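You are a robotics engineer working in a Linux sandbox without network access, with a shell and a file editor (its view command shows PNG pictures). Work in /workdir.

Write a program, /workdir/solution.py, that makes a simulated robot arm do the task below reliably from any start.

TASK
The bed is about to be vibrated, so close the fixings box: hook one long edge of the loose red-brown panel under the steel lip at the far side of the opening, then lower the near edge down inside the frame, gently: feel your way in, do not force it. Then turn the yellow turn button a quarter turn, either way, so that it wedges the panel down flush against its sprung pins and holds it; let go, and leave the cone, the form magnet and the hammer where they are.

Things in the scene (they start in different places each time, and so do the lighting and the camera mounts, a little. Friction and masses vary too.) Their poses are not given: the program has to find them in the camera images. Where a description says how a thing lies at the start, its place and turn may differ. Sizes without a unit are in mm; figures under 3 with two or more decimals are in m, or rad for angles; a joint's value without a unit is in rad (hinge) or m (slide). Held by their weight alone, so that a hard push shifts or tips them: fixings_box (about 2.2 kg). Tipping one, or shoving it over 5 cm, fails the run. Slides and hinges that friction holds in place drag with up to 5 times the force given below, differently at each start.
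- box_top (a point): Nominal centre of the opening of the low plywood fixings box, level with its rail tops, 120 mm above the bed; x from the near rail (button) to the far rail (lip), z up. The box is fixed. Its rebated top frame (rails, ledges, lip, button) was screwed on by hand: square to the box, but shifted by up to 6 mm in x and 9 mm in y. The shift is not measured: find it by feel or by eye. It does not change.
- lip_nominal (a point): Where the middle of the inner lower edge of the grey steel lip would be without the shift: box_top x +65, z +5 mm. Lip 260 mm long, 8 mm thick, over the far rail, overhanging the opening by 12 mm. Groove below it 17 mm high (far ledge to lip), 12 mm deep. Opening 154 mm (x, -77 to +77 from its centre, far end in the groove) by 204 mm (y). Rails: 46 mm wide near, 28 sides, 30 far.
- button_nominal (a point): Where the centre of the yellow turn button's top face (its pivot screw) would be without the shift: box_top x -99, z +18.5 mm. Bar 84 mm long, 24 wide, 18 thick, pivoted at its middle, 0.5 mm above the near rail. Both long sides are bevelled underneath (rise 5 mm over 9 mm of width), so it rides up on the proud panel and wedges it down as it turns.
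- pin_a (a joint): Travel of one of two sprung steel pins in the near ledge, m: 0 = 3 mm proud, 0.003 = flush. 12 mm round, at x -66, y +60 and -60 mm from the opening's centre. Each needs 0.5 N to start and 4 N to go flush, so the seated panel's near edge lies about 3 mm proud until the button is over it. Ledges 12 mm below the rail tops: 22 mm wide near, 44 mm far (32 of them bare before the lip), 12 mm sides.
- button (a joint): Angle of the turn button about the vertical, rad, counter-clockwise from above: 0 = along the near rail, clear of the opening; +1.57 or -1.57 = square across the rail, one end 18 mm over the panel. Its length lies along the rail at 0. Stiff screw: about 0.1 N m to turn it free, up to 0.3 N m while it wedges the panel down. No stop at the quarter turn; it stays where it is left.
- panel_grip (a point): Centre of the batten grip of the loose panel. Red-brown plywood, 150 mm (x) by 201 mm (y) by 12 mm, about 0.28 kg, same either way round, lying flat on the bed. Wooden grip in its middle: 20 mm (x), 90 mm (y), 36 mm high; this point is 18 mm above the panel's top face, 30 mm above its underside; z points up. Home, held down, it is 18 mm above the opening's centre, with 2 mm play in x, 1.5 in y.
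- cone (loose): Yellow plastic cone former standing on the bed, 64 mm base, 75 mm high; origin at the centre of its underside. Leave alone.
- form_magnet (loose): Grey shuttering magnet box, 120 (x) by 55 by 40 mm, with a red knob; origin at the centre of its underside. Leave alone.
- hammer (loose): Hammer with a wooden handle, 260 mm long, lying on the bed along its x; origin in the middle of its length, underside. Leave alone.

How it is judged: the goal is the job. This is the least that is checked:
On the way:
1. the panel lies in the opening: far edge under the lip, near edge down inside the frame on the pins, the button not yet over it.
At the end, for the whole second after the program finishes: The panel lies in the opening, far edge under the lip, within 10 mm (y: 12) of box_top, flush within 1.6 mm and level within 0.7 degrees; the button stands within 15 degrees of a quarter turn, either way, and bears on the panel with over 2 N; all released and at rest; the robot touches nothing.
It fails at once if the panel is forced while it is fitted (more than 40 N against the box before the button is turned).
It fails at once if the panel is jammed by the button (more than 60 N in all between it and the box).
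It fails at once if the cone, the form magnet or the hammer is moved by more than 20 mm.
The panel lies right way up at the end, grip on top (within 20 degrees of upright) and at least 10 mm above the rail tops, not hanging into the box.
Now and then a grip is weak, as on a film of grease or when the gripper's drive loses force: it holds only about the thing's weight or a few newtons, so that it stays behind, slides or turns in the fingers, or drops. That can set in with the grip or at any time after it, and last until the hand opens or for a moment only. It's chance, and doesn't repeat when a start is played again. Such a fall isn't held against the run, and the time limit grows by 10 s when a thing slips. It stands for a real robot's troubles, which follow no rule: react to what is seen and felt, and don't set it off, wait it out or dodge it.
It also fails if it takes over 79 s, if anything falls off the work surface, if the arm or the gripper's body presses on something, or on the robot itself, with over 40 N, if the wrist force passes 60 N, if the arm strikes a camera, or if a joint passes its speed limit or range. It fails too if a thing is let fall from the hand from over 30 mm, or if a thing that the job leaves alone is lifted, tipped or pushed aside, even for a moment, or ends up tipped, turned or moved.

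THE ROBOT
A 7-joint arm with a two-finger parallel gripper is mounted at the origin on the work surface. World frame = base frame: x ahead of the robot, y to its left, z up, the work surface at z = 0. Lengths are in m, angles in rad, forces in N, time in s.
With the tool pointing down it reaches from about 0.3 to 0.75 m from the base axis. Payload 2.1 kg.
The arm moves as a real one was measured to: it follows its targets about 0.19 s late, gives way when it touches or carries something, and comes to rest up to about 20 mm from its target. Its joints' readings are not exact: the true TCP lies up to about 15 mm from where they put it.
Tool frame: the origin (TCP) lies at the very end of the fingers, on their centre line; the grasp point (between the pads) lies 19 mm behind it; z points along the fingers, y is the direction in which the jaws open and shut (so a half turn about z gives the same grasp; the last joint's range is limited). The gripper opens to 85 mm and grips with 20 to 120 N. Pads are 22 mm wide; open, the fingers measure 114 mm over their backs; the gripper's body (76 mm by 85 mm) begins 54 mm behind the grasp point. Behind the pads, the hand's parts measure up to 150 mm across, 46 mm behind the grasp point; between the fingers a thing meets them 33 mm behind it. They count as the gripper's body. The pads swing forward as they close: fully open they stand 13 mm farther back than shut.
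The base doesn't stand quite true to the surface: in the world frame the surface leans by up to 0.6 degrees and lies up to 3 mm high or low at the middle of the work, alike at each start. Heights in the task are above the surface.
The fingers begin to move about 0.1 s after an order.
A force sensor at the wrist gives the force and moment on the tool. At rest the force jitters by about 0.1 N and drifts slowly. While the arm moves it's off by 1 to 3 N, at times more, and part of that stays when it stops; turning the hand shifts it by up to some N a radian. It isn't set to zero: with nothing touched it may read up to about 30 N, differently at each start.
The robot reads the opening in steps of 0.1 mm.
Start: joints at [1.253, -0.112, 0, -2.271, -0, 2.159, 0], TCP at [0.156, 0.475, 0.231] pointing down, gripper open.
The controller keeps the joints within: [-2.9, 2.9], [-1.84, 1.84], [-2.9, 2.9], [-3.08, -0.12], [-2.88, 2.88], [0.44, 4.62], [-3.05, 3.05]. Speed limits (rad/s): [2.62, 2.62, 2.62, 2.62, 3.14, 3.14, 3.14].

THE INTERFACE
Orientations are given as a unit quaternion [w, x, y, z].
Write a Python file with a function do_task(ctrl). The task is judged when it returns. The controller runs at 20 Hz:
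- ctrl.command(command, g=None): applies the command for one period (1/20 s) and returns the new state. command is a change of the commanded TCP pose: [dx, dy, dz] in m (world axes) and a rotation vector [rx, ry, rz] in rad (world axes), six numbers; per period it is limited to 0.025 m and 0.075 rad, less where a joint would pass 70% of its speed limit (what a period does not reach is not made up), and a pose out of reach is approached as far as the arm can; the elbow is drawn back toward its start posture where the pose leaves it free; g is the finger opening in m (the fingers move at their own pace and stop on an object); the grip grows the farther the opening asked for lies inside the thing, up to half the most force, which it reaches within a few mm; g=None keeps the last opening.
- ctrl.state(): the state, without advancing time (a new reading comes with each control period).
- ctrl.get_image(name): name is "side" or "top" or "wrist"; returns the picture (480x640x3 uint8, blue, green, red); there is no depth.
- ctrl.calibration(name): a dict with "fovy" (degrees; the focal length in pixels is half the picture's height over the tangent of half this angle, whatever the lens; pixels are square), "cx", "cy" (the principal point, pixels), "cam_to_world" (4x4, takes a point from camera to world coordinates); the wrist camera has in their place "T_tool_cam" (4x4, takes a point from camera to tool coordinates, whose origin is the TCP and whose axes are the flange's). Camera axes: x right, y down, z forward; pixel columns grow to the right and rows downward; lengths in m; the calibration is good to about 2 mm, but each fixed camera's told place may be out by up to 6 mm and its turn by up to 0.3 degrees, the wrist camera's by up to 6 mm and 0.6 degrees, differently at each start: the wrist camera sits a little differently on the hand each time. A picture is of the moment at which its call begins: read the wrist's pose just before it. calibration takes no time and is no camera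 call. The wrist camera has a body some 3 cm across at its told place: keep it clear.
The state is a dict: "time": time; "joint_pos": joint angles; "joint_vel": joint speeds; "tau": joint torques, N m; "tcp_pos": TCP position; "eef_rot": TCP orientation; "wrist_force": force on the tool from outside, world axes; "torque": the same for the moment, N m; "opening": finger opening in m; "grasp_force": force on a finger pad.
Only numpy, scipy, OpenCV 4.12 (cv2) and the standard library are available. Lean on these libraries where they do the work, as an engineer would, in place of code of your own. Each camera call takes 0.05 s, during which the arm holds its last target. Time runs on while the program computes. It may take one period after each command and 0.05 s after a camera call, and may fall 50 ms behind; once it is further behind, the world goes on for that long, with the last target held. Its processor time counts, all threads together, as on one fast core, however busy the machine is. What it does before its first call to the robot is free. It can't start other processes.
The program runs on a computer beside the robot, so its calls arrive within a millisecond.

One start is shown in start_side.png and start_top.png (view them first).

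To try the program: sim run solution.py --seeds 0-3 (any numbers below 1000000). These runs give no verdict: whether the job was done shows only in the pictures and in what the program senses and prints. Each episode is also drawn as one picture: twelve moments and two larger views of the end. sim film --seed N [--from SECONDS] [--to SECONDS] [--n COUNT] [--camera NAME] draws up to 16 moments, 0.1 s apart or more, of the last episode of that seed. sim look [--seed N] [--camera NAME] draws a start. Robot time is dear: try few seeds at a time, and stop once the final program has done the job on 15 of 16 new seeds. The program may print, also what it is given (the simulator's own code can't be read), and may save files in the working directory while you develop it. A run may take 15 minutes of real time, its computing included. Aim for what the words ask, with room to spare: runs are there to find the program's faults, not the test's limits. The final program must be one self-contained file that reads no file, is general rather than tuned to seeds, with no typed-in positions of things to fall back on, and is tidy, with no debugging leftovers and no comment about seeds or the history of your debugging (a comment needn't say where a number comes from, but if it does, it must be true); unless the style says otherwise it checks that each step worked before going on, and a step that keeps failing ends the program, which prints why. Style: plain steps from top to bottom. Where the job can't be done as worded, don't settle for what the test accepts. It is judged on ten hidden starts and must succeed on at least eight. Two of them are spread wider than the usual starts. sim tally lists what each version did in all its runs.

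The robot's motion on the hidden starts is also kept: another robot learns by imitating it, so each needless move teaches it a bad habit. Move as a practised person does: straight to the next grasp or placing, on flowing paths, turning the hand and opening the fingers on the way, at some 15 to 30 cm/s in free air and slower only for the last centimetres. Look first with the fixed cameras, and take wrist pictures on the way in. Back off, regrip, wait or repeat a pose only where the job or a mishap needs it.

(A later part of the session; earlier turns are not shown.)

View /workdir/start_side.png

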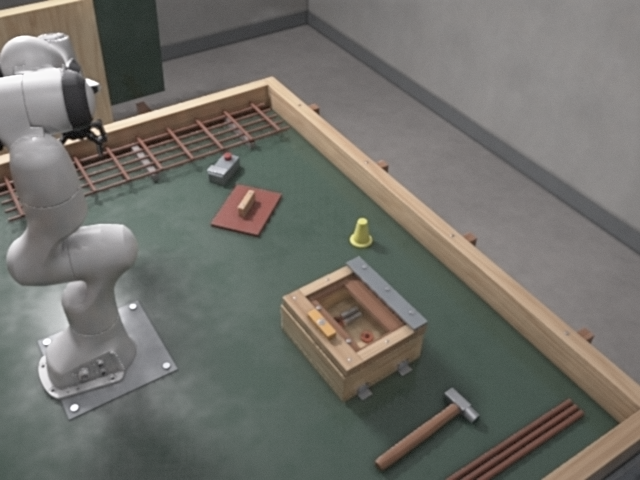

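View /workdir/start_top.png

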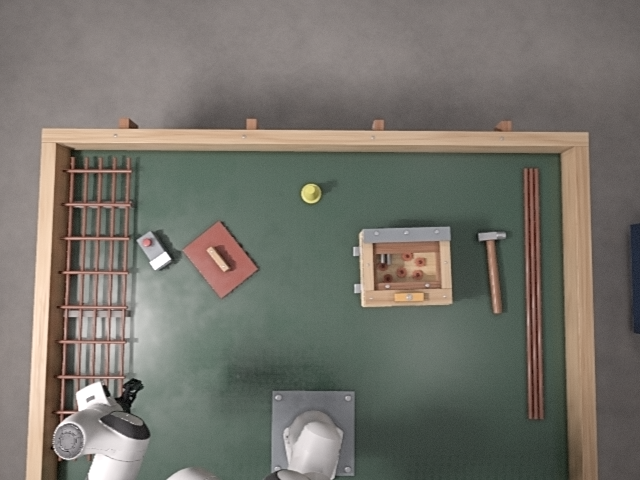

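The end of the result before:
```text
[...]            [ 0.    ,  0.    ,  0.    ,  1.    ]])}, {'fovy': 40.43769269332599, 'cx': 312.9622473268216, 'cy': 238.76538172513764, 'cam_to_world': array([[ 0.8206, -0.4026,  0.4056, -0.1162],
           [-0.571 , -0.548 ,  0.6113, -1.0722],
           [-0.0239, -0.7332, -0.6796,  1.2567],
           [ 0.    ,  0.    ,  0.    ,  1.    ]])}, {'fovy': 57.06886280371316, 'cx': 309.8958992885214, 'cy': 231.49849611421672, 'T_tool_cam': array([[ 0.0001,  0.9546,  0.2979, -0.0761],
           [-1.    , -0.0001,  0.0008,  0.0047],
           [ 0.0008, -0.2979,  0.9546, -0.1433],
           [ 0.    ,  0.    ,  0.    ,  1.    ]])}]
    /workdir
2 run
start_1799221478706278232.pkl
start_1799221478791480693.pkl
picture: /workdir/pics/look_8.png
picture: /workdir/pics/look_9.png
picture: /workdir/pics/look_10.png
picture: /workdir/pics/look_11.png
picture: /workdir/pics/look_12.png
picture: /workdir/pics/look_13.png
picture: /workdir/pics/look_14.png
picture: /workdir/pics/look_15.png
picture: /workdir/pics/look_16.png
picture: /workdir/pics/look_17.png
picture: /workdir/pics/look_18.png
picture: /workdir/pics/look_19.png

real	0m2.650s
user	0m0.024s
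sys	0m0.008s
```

```bash
cd /workdir; python3 -c "
import cv2,numpy as np
I=[cv2.imread(f'pics/look_{i}.png')[100:400,60:580] for i in range(8,20)]
cv2.imwrite('pics/m.png',np.vstack([np.hstack(I[i:i+3]) for i in (0,3,6,9)]))
cv2.imwrite('pics/z.png',cv2.resize(cv2.imread('start_top.png')[200:330,330:480],None,fx=7,fy=7,interpolation=cv2.INTER_CUBIC))"
```

View /workdir/pics/m.png

View /workdir/pics/z.png

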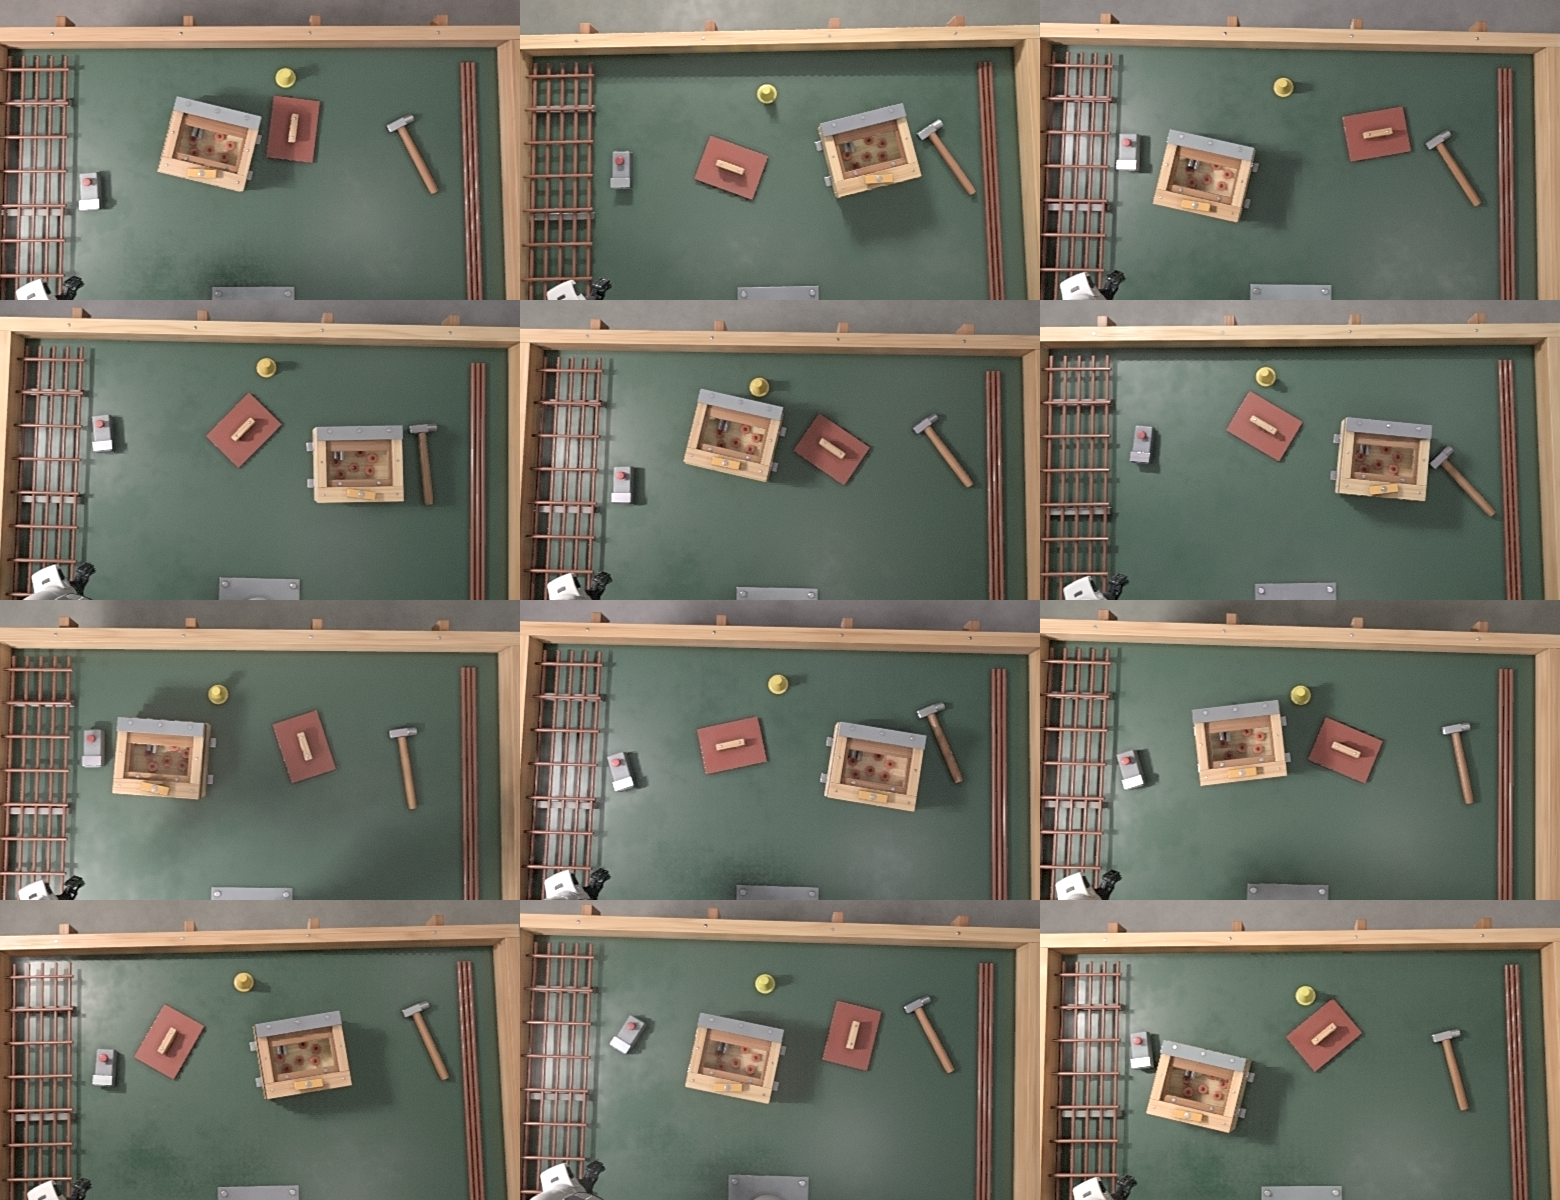

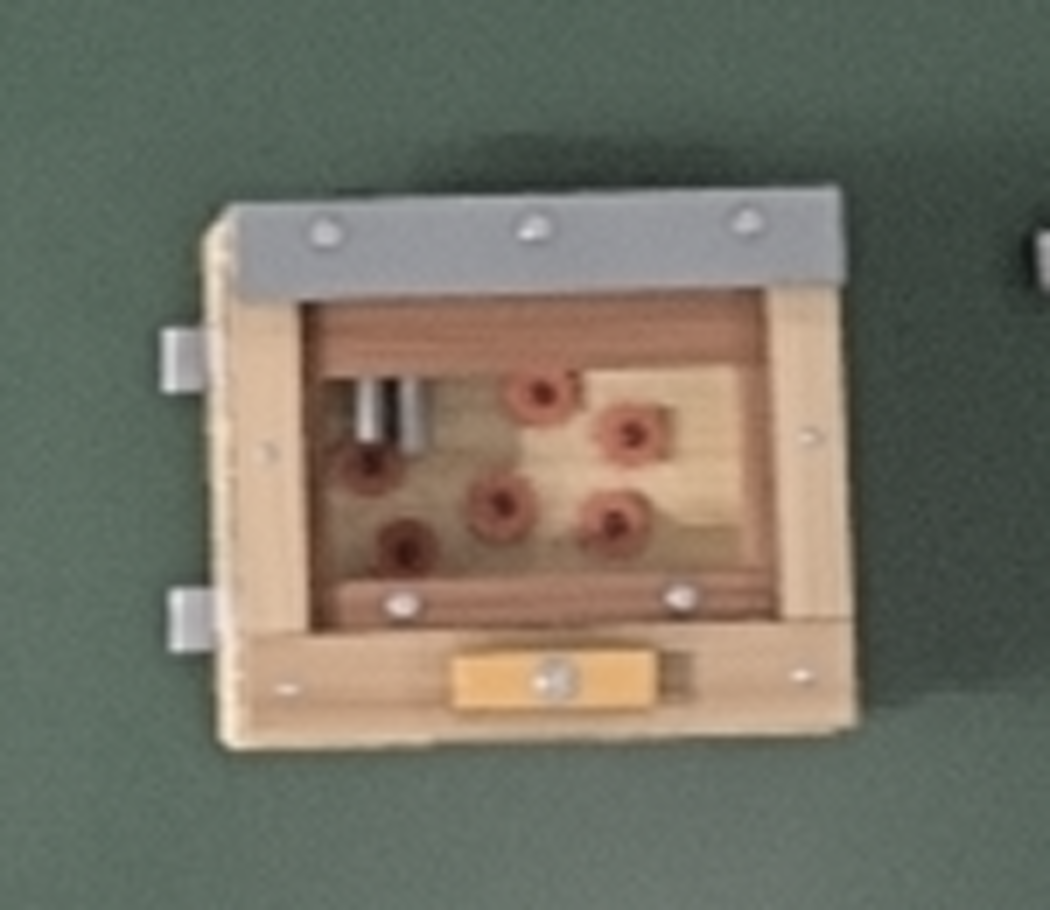

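```bash
cd /workdir; cat > dev/coarse.py <<'E'
import numpy as np, cv2
from scipy.spatial.transform import Rotation as Rot
def pose(p=(0,0,0), yaw=0., tilt=0.):
    T=np.eye(4); T[:3,:3]=Rot.from_euler('ZY',[yaw,tilt]).as_matrix(); T[:3,3]=p; return T
def Kof(c):
    f=240/np.tan(np.radians(c['fovy'])/2); return np.array([[f,0,c['cx']],[0,f,c['cy']],[0,0,1]])
X0,Y0,NX,NY=0.2,-0.6,0.65,1.2
def plan(img,K,T,z,res):
    W=np.linalg.inv(T)[:3]
    H=K@W@np.array([[res,0,X0],[0,res,Y0],[0,0,z],[0,0,1]])
    return cv2.warpPerspective(img,H,(int(NX/res),int(NY/res)),flags=cv2.INTER_LINEAR|cv2.WARP_INVERSE_MAP)
def match(view,res,rects,yaws,half):
    best=(-1,)
    n=int(half/res)
    base=np.zeros((2*n+1,2*n+1,3),np.uint8); base[:]=(75,90,65)
    for (x0,x1,y0,y1),col in rects:
        cv2.rectangle(base,(round(x0/res)+n,round(y0/res)+n),(round(x1/res)+n-1,round(y1/res)+n-1),col,-1)
    base=feat(base); view=feat(view)
    for a in yaws:
        t=cv2.warpAffine(base,cv2.getRotationMatrix2D((n,n),-np.degrees(a),1),base.shape[:2],borderMode=cv2.BORDER_REPLICATE)
        _,s,_,l=cv2.minMaxLoc(cv2.matchTemplate(view,t,cv2.TM_CCOEFF_NORMED))
        if s>best[0]: best=(s,X0+(l[0]+n)*res,Y0+(l[1]+n)*res,a)
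    return best
def feat(i):
    return cv2.cvtColor(i,cv2.COLOR_BGR2LAB).astype(np.float32)*np.float32([.25,1,1])
BOX=[((-.123,.107,-.13,.13),(140,172,200)),((-.077,.077,-.102,.102),(85,100,140)),((-.055,.033,-.09,.09),(85,110,135)),((.065,.107,-.13,.13),(155,150,148)),((-.111,-.087,-.042,.042),(100,175,230))]
PAN=[((-.075,.075,-.1,.1),(85,85,155)),((-.01,.01,-.045,.045),(130,160,195))]
def find(img,c):
    K=Kof(c);T=c['cam_to_world']
    b=match(plan(img,K,T,.12,.006),.006,BOX,np.radians(np.arange(-48,49,4)),.15)
    p=match(plan(img,K,T,.012,.006),.006,PAN,np.radians(np.arange(-90,90,6)),.125)
    return b,p
if __name__=='__main__':
    import pickle,glob,time
    cv2.setNumThreads(1)
    d=pickle.load(open(sorted(glob.glob('data/start*'))[0],'rb'))
    for i in range(8,20):
        t=time.time(); r=find(cv2.imread(f'pics/look_{i}.png'),d['cal_top']); print(i-8,np.round(r,3).tolist(),time.time()-t)
E
python3 dev/coarse.py
cat > dev/exp1.py <<'E'
import sys; sys.path.insert(0,'/workdir/dev')
from coarse import *
import pickle
def do_task(ctrl):
    log=[];pics=[]
    b,p=find(ctrl.get_image('top'),ctrl.calibration('top')); print(b,p)
    def T():
        s=ctrl.state(); M=np.eye(4); M[:3,:3]=Rot.from_quat(s['eef_rot'],scalar_first=True).as_matrix(); M[:3,3]=s['tcp_pos']; return M
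    cmd=[T()]
    def go(G,dur,hold=0,g=None):
        A=cmd[0]; n=int(dur*20); rv=Rot.from_matrix(G[:3,:3]@A[:3,:3].T).as_rotvec(); dp=G[:3,3]-A[:3,3]; s0=0
        for i in range(1,n+1+int(hold*20)):
            u=min(1,i/n); s=u*u*(3-2*u) if dur<3 else u
            st=ctrl.command(np.r_[dp,rv]*(s-s0),g); s0=s
            C=np.eye(4); C[:3,3]=A[:3,3]+dp*s; C[:3,:3]=Rot.from_rotvec(rv*s).as_matrix()@A[:3,:3]
            log.append((st,C,T()))
        cmd[0]=G
    def pic(n): pics.append((n,T(),ctrl.get_image('wrist'),ctrl.state()))
    D=np.eye(4); D[:3,:3]=np.diag([1,-1,-1.])
    tool=pose(yaw=np.pi/2)@D
    P=pose((p[1],p[2],0.012),p[3]); B=pose((b[1],b[2],.12),b[3])
    go(P@pose((0,0,.2))@tool,2.5,.8); pic('p200')
    go(P@pose((0,0,.1))@tool,1,.6); pic('p100')
    go(P@pose((0,-.012,.015))@tool,1,.6,.06); pic('p15')
    go(cmd[0],.1,.9,0.); pic('grip')
    go(P@pose((0,-.012,.18))@tool,1.2,.5); pic('lift')
    H=lambda x,y,z,t: B@pose((x,y,z),0,t)@pose((-.075,-.012,.027))@tool
    go(H(.05,0,.06,.28),2,.8); pic('h60')
    go(H(.05,0,.03,.28),1,.6); pic('h30')
    go(H(.05,.015,.03,.28),3,.5); pic('h30y')
    go(H(.05,0,.03,.28),3,.5); pic('h30')
    go(H(.035,0,.03,.28),3,.5); pic('h30x')
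    go(H(.035,0,.045,.28),3,.5); pic('h45')
    pickle.dump((log,pics,b,p,ctrl.calibration('wrist')),open('/workdir/data/exp1.pkl','wb'))
E
sim run dev/exp1.py --seeds 1
```

```text
0 [[0.835, 0.59, 0.132, -0.209], [0.847, 0.638, -0.126, 1.466]] 0.2805469036102295
1 [[0.86, 0.572, -0.288, 0.209], [0.912, 0.518, 0.138, -0.314]] 0.18174076080322266
2 [[0.834, 0.5, 0.27, -0.209], [0.925, 0.626, -0.264, 0.209]] 0.1889333724975586
3 [[0.847, 0.53, -0.312, 0.0], [0.908, 0.638, 0.036, 0.838]] 0.18957018852233887
4 [[0.785, 0.62, 0.12, -0.209], [0.892, 0.578, -0.186, -0.628]] 0.18165349960327148
5 [[0.816, 0.548, -0.27, -0.07], [0.926, 0.656, 0.096, -0.524]] 0.17876744270324707
6 [[0.81, 0.554, 0.288, -0.07], [0.922, 0.584, -0.168, -1.257]] 0.1781773567199707
7 [[0.826, 0.524, -0.306, -0.14], [0.933, 0.59, 0.138, 0.209]] 0.18001222610473633
8 [[0.844, 0.596, 0.162, 0.14], [0.903, 0.572, -0.168, -0.419]] 0.17908835411071777
9 [[0.857, 0.56, -0.144, 0.14], [0.873, 0.602, 0.276, 1.047]] 0.1734020709991455
10 [[0.848, 0.548, 0.114, -0.209], [0.91, 0.614, -0.252, 1.361]] 0.1779346466064453
11 [[0.801, 0.47, 0.288, -0.209], [0.872, 0.62, -0.096, 0.733]] 0.18427729606628418
seed 1: ran (29.72 s, 0.23 s of it while the program computed)
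  peaks (forces smoothed over 0.04 s; joint_speed as a share of its limit): {'wrist_N': 5.43, 'joint_speed': 0.32}
  printed:
    (0.8570020198822021, 0.56, -0.27599999999999997, np.float64(0.20943951023931956)) (0.9008913636207581, 0.518, 0.15600000000000003, np.float64(-0.4188790204786391))
seed 1 drawn, picture: /workdir/pics/film_3_1.png
1 run
```

```bash
cd /workdir; python3 -c "import matplotlib; print('mpl')"; cat > dev/a1.py <<'E'
import pickle,numpy as np,cv2
from scipy.spatial.transform import Rotation as Rot
np.set_printoptions(precision=1,suppress=True,linewidth=200)
log,pics,b,p,c=pickle.load(open('data/exp1.pkl','rb'))
I=[x[2].copy() for x in pics]
for i,x in zip(I,pics): cv2.putText(i,x[0],(5,20),0,.7,(255,255,255),2)
cv2.imwrite('pics/m.png',np.vstack([np.hstack(I[i:i+3]) for i in (0,3,6)]))
for s,C,T in log[::4]:
    print('%.2f'%s['time'],C[:3,3]*1e3,(T[:3,3]-C[:3,3])*1e3,np.degrees(Rot.from_matrix(T[:3,:3]@C[:3,:3].T).as_rotvec()),s['wrist_force'],'%.1f %.1f'%(s['opening']*1e3,s['grasp_force']))
E
python3 dev/a1.py
```

View /workdir/pics/m.png

```text
0.33 [156.5 474.4 229. ] [-0.4  0.3 -0. ] [-0.  0. -0.] [ 0.8 -5.3 -2.4] 85.4 0.0
0.53 [166.2 465.8 228.5] [-9.7  8.8  0.4] [-0.   0.   0.1] [ 0.4 -5.  -2.3] 85.4 0.0
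0.72 [187.1 447.5 227.6] [-21.5  21.8  -0.7] [-0.3  0.2 -0.2] [-0.  -4.9 -3.3] 85.4 0.0
0.93 [216.8 421.3 226.2] [-27.1  30.8  -3.2] [-0.7  0.5 -0.2] [-0.  -4.8 -3.1] 85.4 0.0
1.12 [253.2 389.3 224.4] [-30.1  34.8  -2.7] [-1.   0.7 -0.2] [ 0.3 -5.1 -2.7] 85.4 0.0
1.32 [294.  353.3 222.5] [-33.1  36.   -0.9] [-1.1  0.8 -0.2] [ 1. -5. -2.] 85.4 0.0
1.52 [337.1 315.4 220.5] [-35.   35.9   0.1] [-0.9  0.9 -0.2] [ 0.8 -5.2 -2.1] 85.4 0.0
1.73 [380.1 277.4 218.5] [-36.3  34.    1. ] [-0.6  0.9 -0.2] [ 0.2 -5.4 -2.5] 85.4 0.0
1.93 [420.9 241.5 216.6] [-40.1  29.    1.8] [ 0.1  0.9 -0.2] [ 1.4 -5.7 -2.1] 85.4 0.0
2.12 [457.3 209.4 214.9] [-40.6  22.9   2.3] [ 0.3  0.6 -0.1] [ 0.4 -4.7 -2.4] 85.4 0.0
2.33 [487.  183.3 213.5] [-35.3  16.6   2.6] [-0.2  0.2 -0. ] [ 1.2 -5.6 -2. ] 85.4 0.0
2.52 [507.9 164.9 212.5] [-27.   10.7   1.4] [-0.3  0.1 -0.1] [ 0.7 -5.1 -1.8] 85.4 0.0
2.73 [517.6 156.4 212. ] [-15.4   2.6  -0.5] [-0.4  0.  -0.3] [ 1.2 -6.2 -2.1] 85.4 0.0
2.92 [518. 156. 212.] [-5.  -5.  -2.2] [-0.6 -0.1 -0.6] [ 0.8 -5.9 -2.4] 85.4 0.0
3.12 [518. 156. 212.] [-3.9 -3.6 -2.7] [-0.6 -0.1 -0.4] [ 0.6 -5.4 -2.3] 85.4 0.0
3.33 [518. 156. 212.] [-4.1 -2.4 -2.5] [-0.6 -0.1 -0.3] [ 0.7 -5.3 -2.4] 85.4 0.0
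3.52 [518. 156. 212.] [-3.9 -2.6 -2.5] [-0.6 -0.1 -0.3] [ 0.7 -5.4 -2.4] 85.4 0.0
3.77 [518.  156.  205.9] [-3.9 -2.7  3.5] [-0.6 -0.1 -0.4] [ 0.8 -5.3 -2.4] 85.4 0.0
3.98 [518.  156.  183.8] [-4.2 -2.8 21.7] [-0.7  0.2 -0.4] [ 0.1 -5.3 -2.3] 85.4 0.0
4.17 [518.  156.  154.5] [-1.7 -1.7 31.9] [-0.7  0.2 -0.5] [ 0.9 -5.4 -1.7] 85.4 0.0
4.38 [518.  156.  127.6] [-1.4 -1.6 26.9] [-0.8  0.3 -0.5] [ 1.1 -5.5 -1.7] 85.4 0.0
4.58 [518.  156.  112.7] [-1.7 -1.9 13.2] [-0.9  0.5 -0.4] [ 1.2 -5.5 -2.4] 85.4 0.0
4.78 [518. 156. 112.] [-1.6 -2.3 -1. ] [-1.1  0.7 -0.4] [ 0.9 -5.4 -2.8] 85.4 0.0
4.97 [518. 156. 112.] [-1.5 -2.1 -2.5] [-1.   0.8 -0.5] [ 0.7 -5.5 -2.1] 85.4 0.0
5.17 [518. 156. 112.] [-1.6 -1.8 -2.7] [-0.9  0.8 -0.5] [ 0.7 -5.4 -2.2] 85.4 0.0
5.42 [517.7 155.3 106.8] [-1.3 -0.7  2.4] [-0.7  0.8 -0.5] [ 0.7 -5.4 -2.4] 79.9 0.0
5.62 [516.6 152.9  88.1] [ 0.3  1.5 19. ] [-0.6  0.6 -0.5] [ 0.5 -5.1 -1.7] 60.0 0.0
5.83 [515.2 149.7  63.1] [ 0.5  1.8 27.5] [-0.6  0.3 -0.5] [ 0.4 -5.3 -2.1] 60.0 0.0
6.03 [513.9 146.8  40.3] [-0.4  0.8 23.7] [-0.8  0.4 -0.4] [ 0.8 -5.5 -2.4] 60.0 0.0
6.22 [513.2 145.1  27.6] [-1.2 -0.7 12. ] [-0.9  0.5 -0.4] [ 0.5 -4.9 -2.5] 60.0 0.0
6.42 [513.1 145.   27. ] [-2.1 -2.3 -0.8] [-0.9  0.7 -0.4] [ 1.  -5.2 -2.8] 60.0 0.0
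6.62 [513.1 145.   27. ] [-2.3 -2.  -2.1] [-0.8  0.7 -0.4] [ 1.  -5.3 -2.3] 60.0 0.0
6.83 [513.1 145.   27. ] [-2.4 -1.5 -2.2] [-0.7  0.8 -0.4] [ 0.8 -5.3 -2.3] 60.0 0.0
7.08 [513.1 145.   27. ] [-2.5 -1.3 -2.3] [-0.6  0.8 -0.5] [ 0.9 -5.4 -2.4] 54.1 0.0
7.28 [513.1 145.   27. ] [-0.4 -1.7 -1.8] [-0.5  0.4 -0.6] [ 1.9 -6.3 -1.2] 24.2 0.6
7.47 [513.1 145.   27. ] [-0.1 -1.3 -1.3] [-0.4  0.4 -0.5] [ 0.4 -5.9 -1.8] 19.1 62.3
7.67 [513.1 145.   27. ] [-0.1 -1.2 -1.3] [-0.3  0.4 -0.5] [ 0.5 -6.1 -1. ] 19.1 62.7
7.88 [513.1 145.   27. ] [-0.1 -1.2 -1.3] [-0.2  0.4 -0.6] [ 0.7 -6.1 -0.1] 19.1 63.1
8.12 [513.1 145.   34.1] [-0.  -1.2 -8.4] [-0.2  0.4 -0.6] [ 1.1 -6.1 -0.6] 19.1 63.0
8.32 [513.1 145.   60.9] [  0.7  -0.6 -33.7] [-0.1  0.3 -0.5] [ 0.4 -5.5 -6.9] 19.1 61.7
8.53 [513.1 145.   99.2] [  0.9   1.6 -56.7] [ 0.1  0.4 -0.3] [ 0.3 -5.4 -8. ] 19.1 61.7
8.72 [513.1 145.  139.8] [  2.6   2.7 -57.6] [ 0.2  0.5 -0. ] [ 1.  -5.5 -6.9] 19.1 61.8
8.93 [513.1 145.  173.5] [  3.    2.9 -45.2] [0.5 0.4 0.1] [ 0.2 -5.2 -6.3] 19.1 61.8
9.12 [513.1 145.  191.2] [  1.6   2.8 -27.5] [0.7 0.2 0.3] [ 0.5 -5.3 -5. ] 19.1 61.8
9.32 [513.1 145.  192. ] [  0.6   2.7 -11.9] [ 0.8 -0.   0.4] [ 0.5 -5.4 -5.2] 19.1 61.8
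9.53 [513.1 145.  192. ] [  0.1   2.5 -11. ] [0.8 0.  0.4] [ 0.6 -5.5 -6.4] 19.1 61.8
9.78 [513.2 144.2 192.1] [ -0.    3.3 -11.1] [0.8 0.  0.3] [ 0.7 -5.4 -6.2] 19.1 61.8
9.97 [514.6 126.3 193.5] [ -1.6  19.3 -12.8] [ 0.7 -0.5 -1.3] [ 0.5 -4.7 -6.4] 19.1 61.8
10.18 [517.6  88.8 196.5] [ -4.4  39.8 -16.8] [ 0.3 -1.1 -3.2] [ 0.6 -3.6 -6. ] 19.1 61.7
10.38 [521.8  36.9 200.6] [ -5.3  49.8 -18.7] [-0.1 -1.6 -4.2] [ 1.3 -4.8 -6.4] 19.1 61.7
10.57 [526.7 -24.2 205.5] [ -7.9  54.5 -15.9] [-0.  -2.  -5.1] [ 1.  -4.9 -7. ] 19.1 61.7
10.78 [532.  -89.2 210.6] [-11.1  58.5 -12.4] [ 0.4 -2.5 -5.5] [ 0.3 -4.1 -6.2] 19.1 61.8
10.97 [ 537.1 -152.9  215.7] [-12.5  58.5 -11.6] [ 0.5 -2.7 -5.5] [ 1.8 -5.4 -5.6] 19.1 61.8
11.18 [ 541.7 -210.   220.3] [-12.3  53.7 -11.7] [ 0.5 -2.6 -5.1] [ 0.9 -5.4 -6.2] 19.1 61.8
11.38 [ 545.4 -255.4  223.9] [-11.   43.9 -11.8] [ 0.5 -2.2 -4.2] [ 1.8 -5.  -6. ] 19.1 61.8
11.57 [ 547.6 -283.8  226.1] [ -8.6  28.9 -11.9] [ 0.6 -1.6 -3.1] [ 1.4 -5.4 -6.5] 19.1 61.9
11.78 [ 548.2 -290.8  226.7] [ -5.1   8.8 -11.9] [ 0.5 -0.8 -1.6] [ 1.8 -5.5 -6.6] 19.1 61.9
11.97 [ 548.2 -290.8  226.7] [ -1.8   1.9 -12.9] [ 0.4 -0.4 -1. ] [ 1.9 -5.4 -6.6] 19.1 61.9
12.18 [ 548.2 -290.8  226.7] [  0.2   4.3 -12.6] [ 0.4 -0.3 -0.6] [ 1.7 -4.4 -6.6] 19.1 61.9
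12.38 [ 548.2 -290.8  226.7] [  0.5   4.4 -12.3] [ 0.5 -0.3 -0.4] [ 1.7 -4.6 -6.7] 19.1 61.9
12.62 [ 548.2 -290.8  226.5] [  0.3   3.6 -12.3] [ 0.5 -0.3 -0.3] [ 1.7 -4.5 -6.5] 19.1 61.9
12.82 [ 548.2 -290.8  222. ] [ 0.3  3.6 -8.1] [ 0.6 -0.3 -0.2] [ 1.6 -4.4 -6.4] 19.1 61.9
13.03 [ 548.2 -290.8  213.9] [ 0.1  3.9 -2. ] [ 0.7 -0.1 -0.1] [ 1.5 -4.5 -6.1] 19.1 61.8
13.22 [ 548.2 -290.8  205.1] [-1.1  4.3  0.4] [ 0.9  0.4 -0. ] [ 2.1 -4.6 -6.4] 19.1 61.8
13.43 [ 548.2 -290.8  198.5] [-2.6  4.6 -0.8] [1.2 1.  0. ] [ 1.8 -4.7 -6.9] 19.1 61.7
13.62 [ 548.2 -290.8  196.7] [-1.9  4.1 -5.1] [1.3 1.2 0.1] [ 1.9 -4.6 -6.8] 19.1 61.7
13.82 [ 548.2 -290.8  196.7] [-1.8  3.9 -7. ] [1.3 1.2 0.2] [ 1.8 -4.4 -6.9] 19.1 61.7
14.03 [ 548.2 -290.8  196.7] [-1.7  3.8 -7.2] [1.3 1.2 0.3] [ 1.8 -4.5 -6.8] 19.1 61.7
14.28 [ 548.1 -290.5  196.7] [-1.7  3.5 -7.4] [1.4 1.2 0.4] [ 1.8 -4.4 -6.7] 19.1 61.7
14.47 [ 547.9 -289.6  196.7] [-1.4  2.7 -7.5] [1.4 1.2 0.4] [ 1.7 -4.3 -6.8] 19.1 61.7
14.68 [ 547.7 -288.6  196.7] [-0.8  2.5 -7.7] [1.4 1.2 0.5] [ 1.9 -4.4 -6.8] 19.1 61.7
14.88 [ 547.5 -287.6  196.7] [-0.3  2.1 -7.8] [1.5 1.2 0.6] [ 1.8 -4.5 -6.7] 19.1 61.7
15.07 [ 547.3 -286.6  196.7] [ 0.2  1.9 -7.9] [1.4 1.2 0.7] [ 1.8 -4.5 -6.6] 19.1 61.7
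15.28 [ 547.1 -285.6  196.7] [ 0.5  1.7 -8.3] [1.5 1.3 0.6] [ 1.6 -4.4 -6.9] 19.1 61.7
15.47 [ 546.9 -284.7  196.7] [ 0.8  1.5 -8.7] [1.5 1.3 0.6] [ 1.8 -4.7 -6.6] 19.1 61.7
15.68 [ 546.7 -283.7  196.7] [ 1.1  1.4 -9.2] [1.5 1.3 0.6] [ 1.6 -4.6 -6.8] 19.1 61.7
15.88 [ 546.5 -282.7  196.7] [ 1.5  1.2 -9.6] [1.5 1.4 0.6] [ 1.6 -4.7 -6.8] 19.1 61.7
16.07 [ 546.3 -281.7  196.7] [  1.8   0.9 -10. ] [1.5 1.4 0.6] [ 1.5 -4.7 -6.8] 19.1 61.7
16.27 [ 546.1 -280.8  196.7] [  2.2   0.8 -10.4] [1.5 1.4 0.6] [ 1.7 -4.5 -6.7] 19.1 61.7
16.48 [ 545.9 -279.8  196.7] [  2.5   0.6 -10.9] [1.5 1.4 0.6] [ 1.6 -4.7 -6.8] 19.1 61.7
16.68 [ 545.6 -278.8  196.7] [  2.9   0.4 -11.3] [1.5 1.4 0.6] [ 1.6 -4.6 -6.6] 19.1 61.7
16.88 [ 545.4 -277.8  196.7] [  3.2   0.2 -11.7] [1.5 1.4 0.6] [ 1.6 -4.6 -6.7] 19.1 61.7
17.07 [ 545.2 -276.8  196.7] [  3.3   0.2 -11.8] [1.5 1.5 0.6] [ 1.7 -4.7 -6.8] 19.1 61.7
17.27 [ 545.1 -276.1  196.7] [  3.2   0.4 -11.7] [1.5 1.5 0.6] [ 1.6 -4.6 -6.6] 19.1 61.7
17.48 [ 545.1 -276.1  196.7] [  3.1   1.2 -11.6] [1.5 1.5 0.6] [ 1.8 -4.5 -6.7] 19.1 61.8
17.68 [ 545.1 -276.1  196.7] [  3.    1.2 -11.5] [1.5 1.4 0.6] [ 1.7 -4.6 -6.7] 19.1 61.8
17.93 [ 545.2 -276.8  196.7] [  2.7   1.8 -11.6] [1.5 1.4 0.6] [ 1.8 -4.5 -6.7] 19.1 61.8
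18.12 [ 545.4 -277.8  196.7] [  2.3   2.3 -11.6] [1.5 1.4 0.6] [ 1.8 -4.6 -6.7] 19.1 61.8
18.32 [ 545.6 -278.8  196.7] [  1.8   2.4 -11.6] [1.4 1.4 0.5] [ 1.8 -4.6 -6.6] 19.1 61.8
18.52 [ 545.9 -279.8  196.7] [  1.3   2.7 -11.6] [1.4 1.4 0.5] [ 1.7 -4.5 -6.6] 19.1 61.8
18.73 [ 546.1 -280.8  196.7] [  0.9   3.  -11.6] [1.4 1.4 0.4] [ 1.8 -4.7 -6.7] 19.1 61.8
18.93 [ 546.3 -281.7  196.7] [  0.4   3.3 -11.6] [1.4 1.4 0.4] [ 1.9 -4.6 -6.7] 19.1 61.8
19.12 [ 546.5 -282.7  196.7] [ -0.1   3.5 -11.6] [1.4 1.4 0.3] [ 1.7 -4.8 -6.9] 19.1 61.8
19.32 [ 546.7 -283.7  196.7] [ -0.5   3.8 -11.5] [1.4 1.4 0.3] [ 1.9 -4.7 -6.7] 19.1 61.8
19.52 [ 546.9 -284.7  196.7] [ -1.1   4.1 -11.6] [1.4 1.4 0.2] [ 1.8 -4.8 -6.8] 19.1 61.8
19.73 [ 547.1 -285.6  196.7] [ -1.5   4.4 -11.5] [1.3 1.4 0.2] [ 1.7 -4.6 -6.8] 19.1 61.8
19.93 [ 547.3 -286.6  196.7] [ -2.    4.7 -11.5] [1.3 1.4 0.1] [ 1.7 -4.7 -6.9] 19.1 61.8
20.12 [ 547.5 -287.6  196.7] [ -2.5   4.9 -11.5] [1.3 1.4 0.1] [ 1.6 -4.5 -6.7] 19.1 61.8
20.32 [ 547.7 -288.6  196.7] [ -3.    5.2 -11.5] [1.3 1.4 0. ] [ 1.8 -4.6 -6.8] 19.1 61.8
20.52 [ 547.9 -289.6  196.7] [ -3.5   5.6 -11.6] [ 1.3  1.4 -0.1] [ 1.8 -4.5 -6.8] 19.1 61.8
20.73 [ 548.1 -290.5  196.7] [ -4.    5.9 -11.5] [ 1.3  1.4 -0.1] [ 1.7 -4.7 -6.6] 19.1 61.8
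20.93 [ 548.2 -290.8  196.7] [ -4.3   5.4 -11.5] [ 1.2  1.3 -0.2] [ 1.8 -4.7 -6.7] 19.1 61.8
21.12 [ 548.2 -290.8  196.7] [ -4.4   5.3 -11.5] [ 1.2  1.3 -0.2] [ 1.8 -4.6 -6.7] 19.1 61.8
21.38 [ 548.  -290.8  196.7] [ -4.    5.5 -11.5] [ 1.2  1.3 -0.2] [ 1.8 -4.7 -6.7] 19.1 61.8
21.57 [ 547.  -291.   196.7] [ -3.1   5.4 -11.5] [ 1.2  1.3 -0.2] [ 1.7 -4.6 -6.7] 19.1 61.8
21.77 [ 546.  -291.2  196.7] [ -2.4   5.1 -11.5] [ 1.2  1.3 -0.2] [ 1.9 -4.6 -6.7] 19.1 61.8
21.98 [ 545.  -291.5  196.7] [ -1.7   4.7 -11.5] [ 1.2  1.4 -0.2] [ 1.7 -4.6 -6.8] 19.1 61.8
22.18 [ 544.  -291.7  196.7] [ -1.    4.4 -11.4] [ 1.2  1.4 -0.3] [ 1.8 -4.5 -6.8] 19.1 61.8
22.38 [ 543.1 -291.9  196.7] [ -0.3   4.1 -11.4] [ 1.2  1.4 -0.3] [ 1.8 -4.7 -6.6] 19.1 61.8
22.57 [ 542.1 -292.1  196.7] [  0.4   3.7 -11.4] [ 1.1  1.4 -0.4] [ 1.8 -4.3 -6.6] 19.1 61.8
22.77 [ 541.1 -292.3  196.7] [  1.1   3.4 -11.4] [ 1.1  1.4 -0.4] [ 1.9 -4.4 -6.6] 19.1 61.8
22.98 [ 540.1 -292.5  196.7] [  1.9   3.  -11.4] [ 1.1  1.4 -0.4] [ 1.9 -4.5 -6.6] 19.1 61.8
23.18 [ 539.1 -292.7  196.7] [  2.6   2.7 -11.4] [ 1.1  1.4 -0.5] [ 1.9 -4.4 -6.6] 19.1 61.8
23.38 [ 538.2 -292.9  196.7] [  3.3   2.4 -11.4] [ 1.1  1.4 -0.5] [ 1.8 -4.5 -6.5] 19.1 61.8
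23.57 [ 537.2 -293.1  196.7] [  3.9   2.  -11.5] [ 1.1  1.4 -0.5] [ 1.8 -4.4 -6.6] 19.1 61.8
23.77 [ 536.2 -293.3  196.7] [  4.3   1.9 -11.9] [ 1.   1.4 -0.6] [ 1.9 -4.5 -6.6] 19.1 61.8
23.98 [ 535.2 -293.5  196.7] [  4.4   1.8 -11.9] [ 1.   1.4 -0.6] [ 2.  -4.4 -6.7] 19.1 61.8
24.18 [ 534.3 -293.7  196.7] [  4.3   1.8 -11.7] [ 1.   1.4 -0.6] [ 1.8 -4.5 -6.5] 19.1 61.8
24.38 [ 533.5 -293.9  196.7] [  4.1   1.8 -11.7] [ 1.   1.4 -0.6] [ 1.8 -4.5 -6.7] 19.1 61.8
24.57 [ 533.5 -293.9  196.7] [  3.3   1.7 -11.7] [ 1.   1.4 -0.7] [ 1.8 -4.6 -6.8] 19.1 61.8
24.77 [ 533.5 -293.9  196.7] [  3.2   1.8 -11.7] [ 1.   1.4 -0.7] [ 2.  -4.5 -6.7] 19.1 61.8
25.02 [ 533.5 -293.9  197.4] [  3.2   1.9 -12.4] [ 1.   1.4 -0.7] [ 1.9 -4.5 -6.7] 19.1 61.8
25.23 [ 533.5 -293.9  198.4] [  3.3   1.8 -13. ] [ 1.   1.4 -0.6] [ 1.8 -4.5 -6.7] 19.1 61.8
25.43 [ 533.5 -293.9  199.4] [  3.6   1.8 -13. ] [ 1.   1.3 -0.6] [ 1.7 -4.5 -6.6] 19.1 61.8
25.62 [ 533.5 -293.9  200.4] [  3.7   1.7 -13.2] [ 1.   1.2 -0.6] [ 1.9 -4.6 -6.8] 19.1 61.8
25.82 [ 533.5 -293.9  201.4] [  3.9   1.6 -13.3] [ 0.9  1.1 -0.6] [ 1.9 -4.5 -6.7] 19.1 61.8
26.02 [ 533.5 -293.9  202.4] [  4.1   1.6 -13.6] [ 0.9  1.1 -0.6] [ 1.9 -4.5 -6.8] 19.1 61.8
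26.23 [ 533.5 -293.9  203.4] [  4.3   1.5 -13.8] [ 0.9  1.  -0.6] [ 1.9 -4.5 -6.8] 19.1 61.8
26.43 [ 533.5 -293.9  204.4] [  4.5   1.4 -13.9] [ 0.8  0.9 -0.6] [ 1.8 -4.6 -6.8] 19.1 61.8
26.62 [ 533.5 -293.9  205.4] [  4.7   1.4 -14.1] [ 0.8  0.9 -0.6] [ 1.7 -4.6 -6.9] 19.1 61.8
26.82 [ 533.5 -293.9  206.4] [  4.9   1.3 -14.3] [ 0.8  0.8 -0.6] [ 1.6 -4.7 -6.7] 19.1 61.8
27.02 [ 533.5 -293.9  207.4] [  5.    1.2 -14.5] [ 0.8  0.7 -0.6] [ 1.8 -4.5 -6.8] 19.1 61.8
27.23 [ 533.5 -293.9  208.4] [  5.2   1.2 -14.8] [ 0.7  0.7 -0.6] [ 1.8 -4.7 -6.8] 19.1 61.8
27.43 [ 533.5 -293.9  209.4] [  5.4   1.1 -14.9] [ 0.7  0.6 -0.6] [ 1.8 -4.5 -6.8] 19.1 61.8
27.62 [ 533.5 -293.9  210.4] [  5.6   1.1 -15.1] [ 0.7  0.5 -0.6] [ 1.8 -4.6 -6.7] 19.1 61.8
27.82 [ 533.5 -293.9  211.4] [  5.7   1.  -15.3] [ 0.7  0.4 -0.6] [ 1.6 -4.5 -6.5] 19.1 61.8
28.02 [ 533.5 -293.9  211.7] [  5.9   0.9 -14.8] [ 0.6  0.4 -0.6] [ 1.8 -4.4 -6.7] 19.1 61.8
28.23 [ 533.5 -293.9  211.7] [  6.    0.9 -14.5] [ 0.6  0.3 -0.6] [ 1.8 -4.6 -6.7] 19.1 61.8
Traceback (most recent call last):
  File "<string>", line 1, in <module>
    import matplotlib; print('mpl')
    ^^^^^^^^^^^^^^^^^
ModuleNotFoundError: No module named 'matplotlib'
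```

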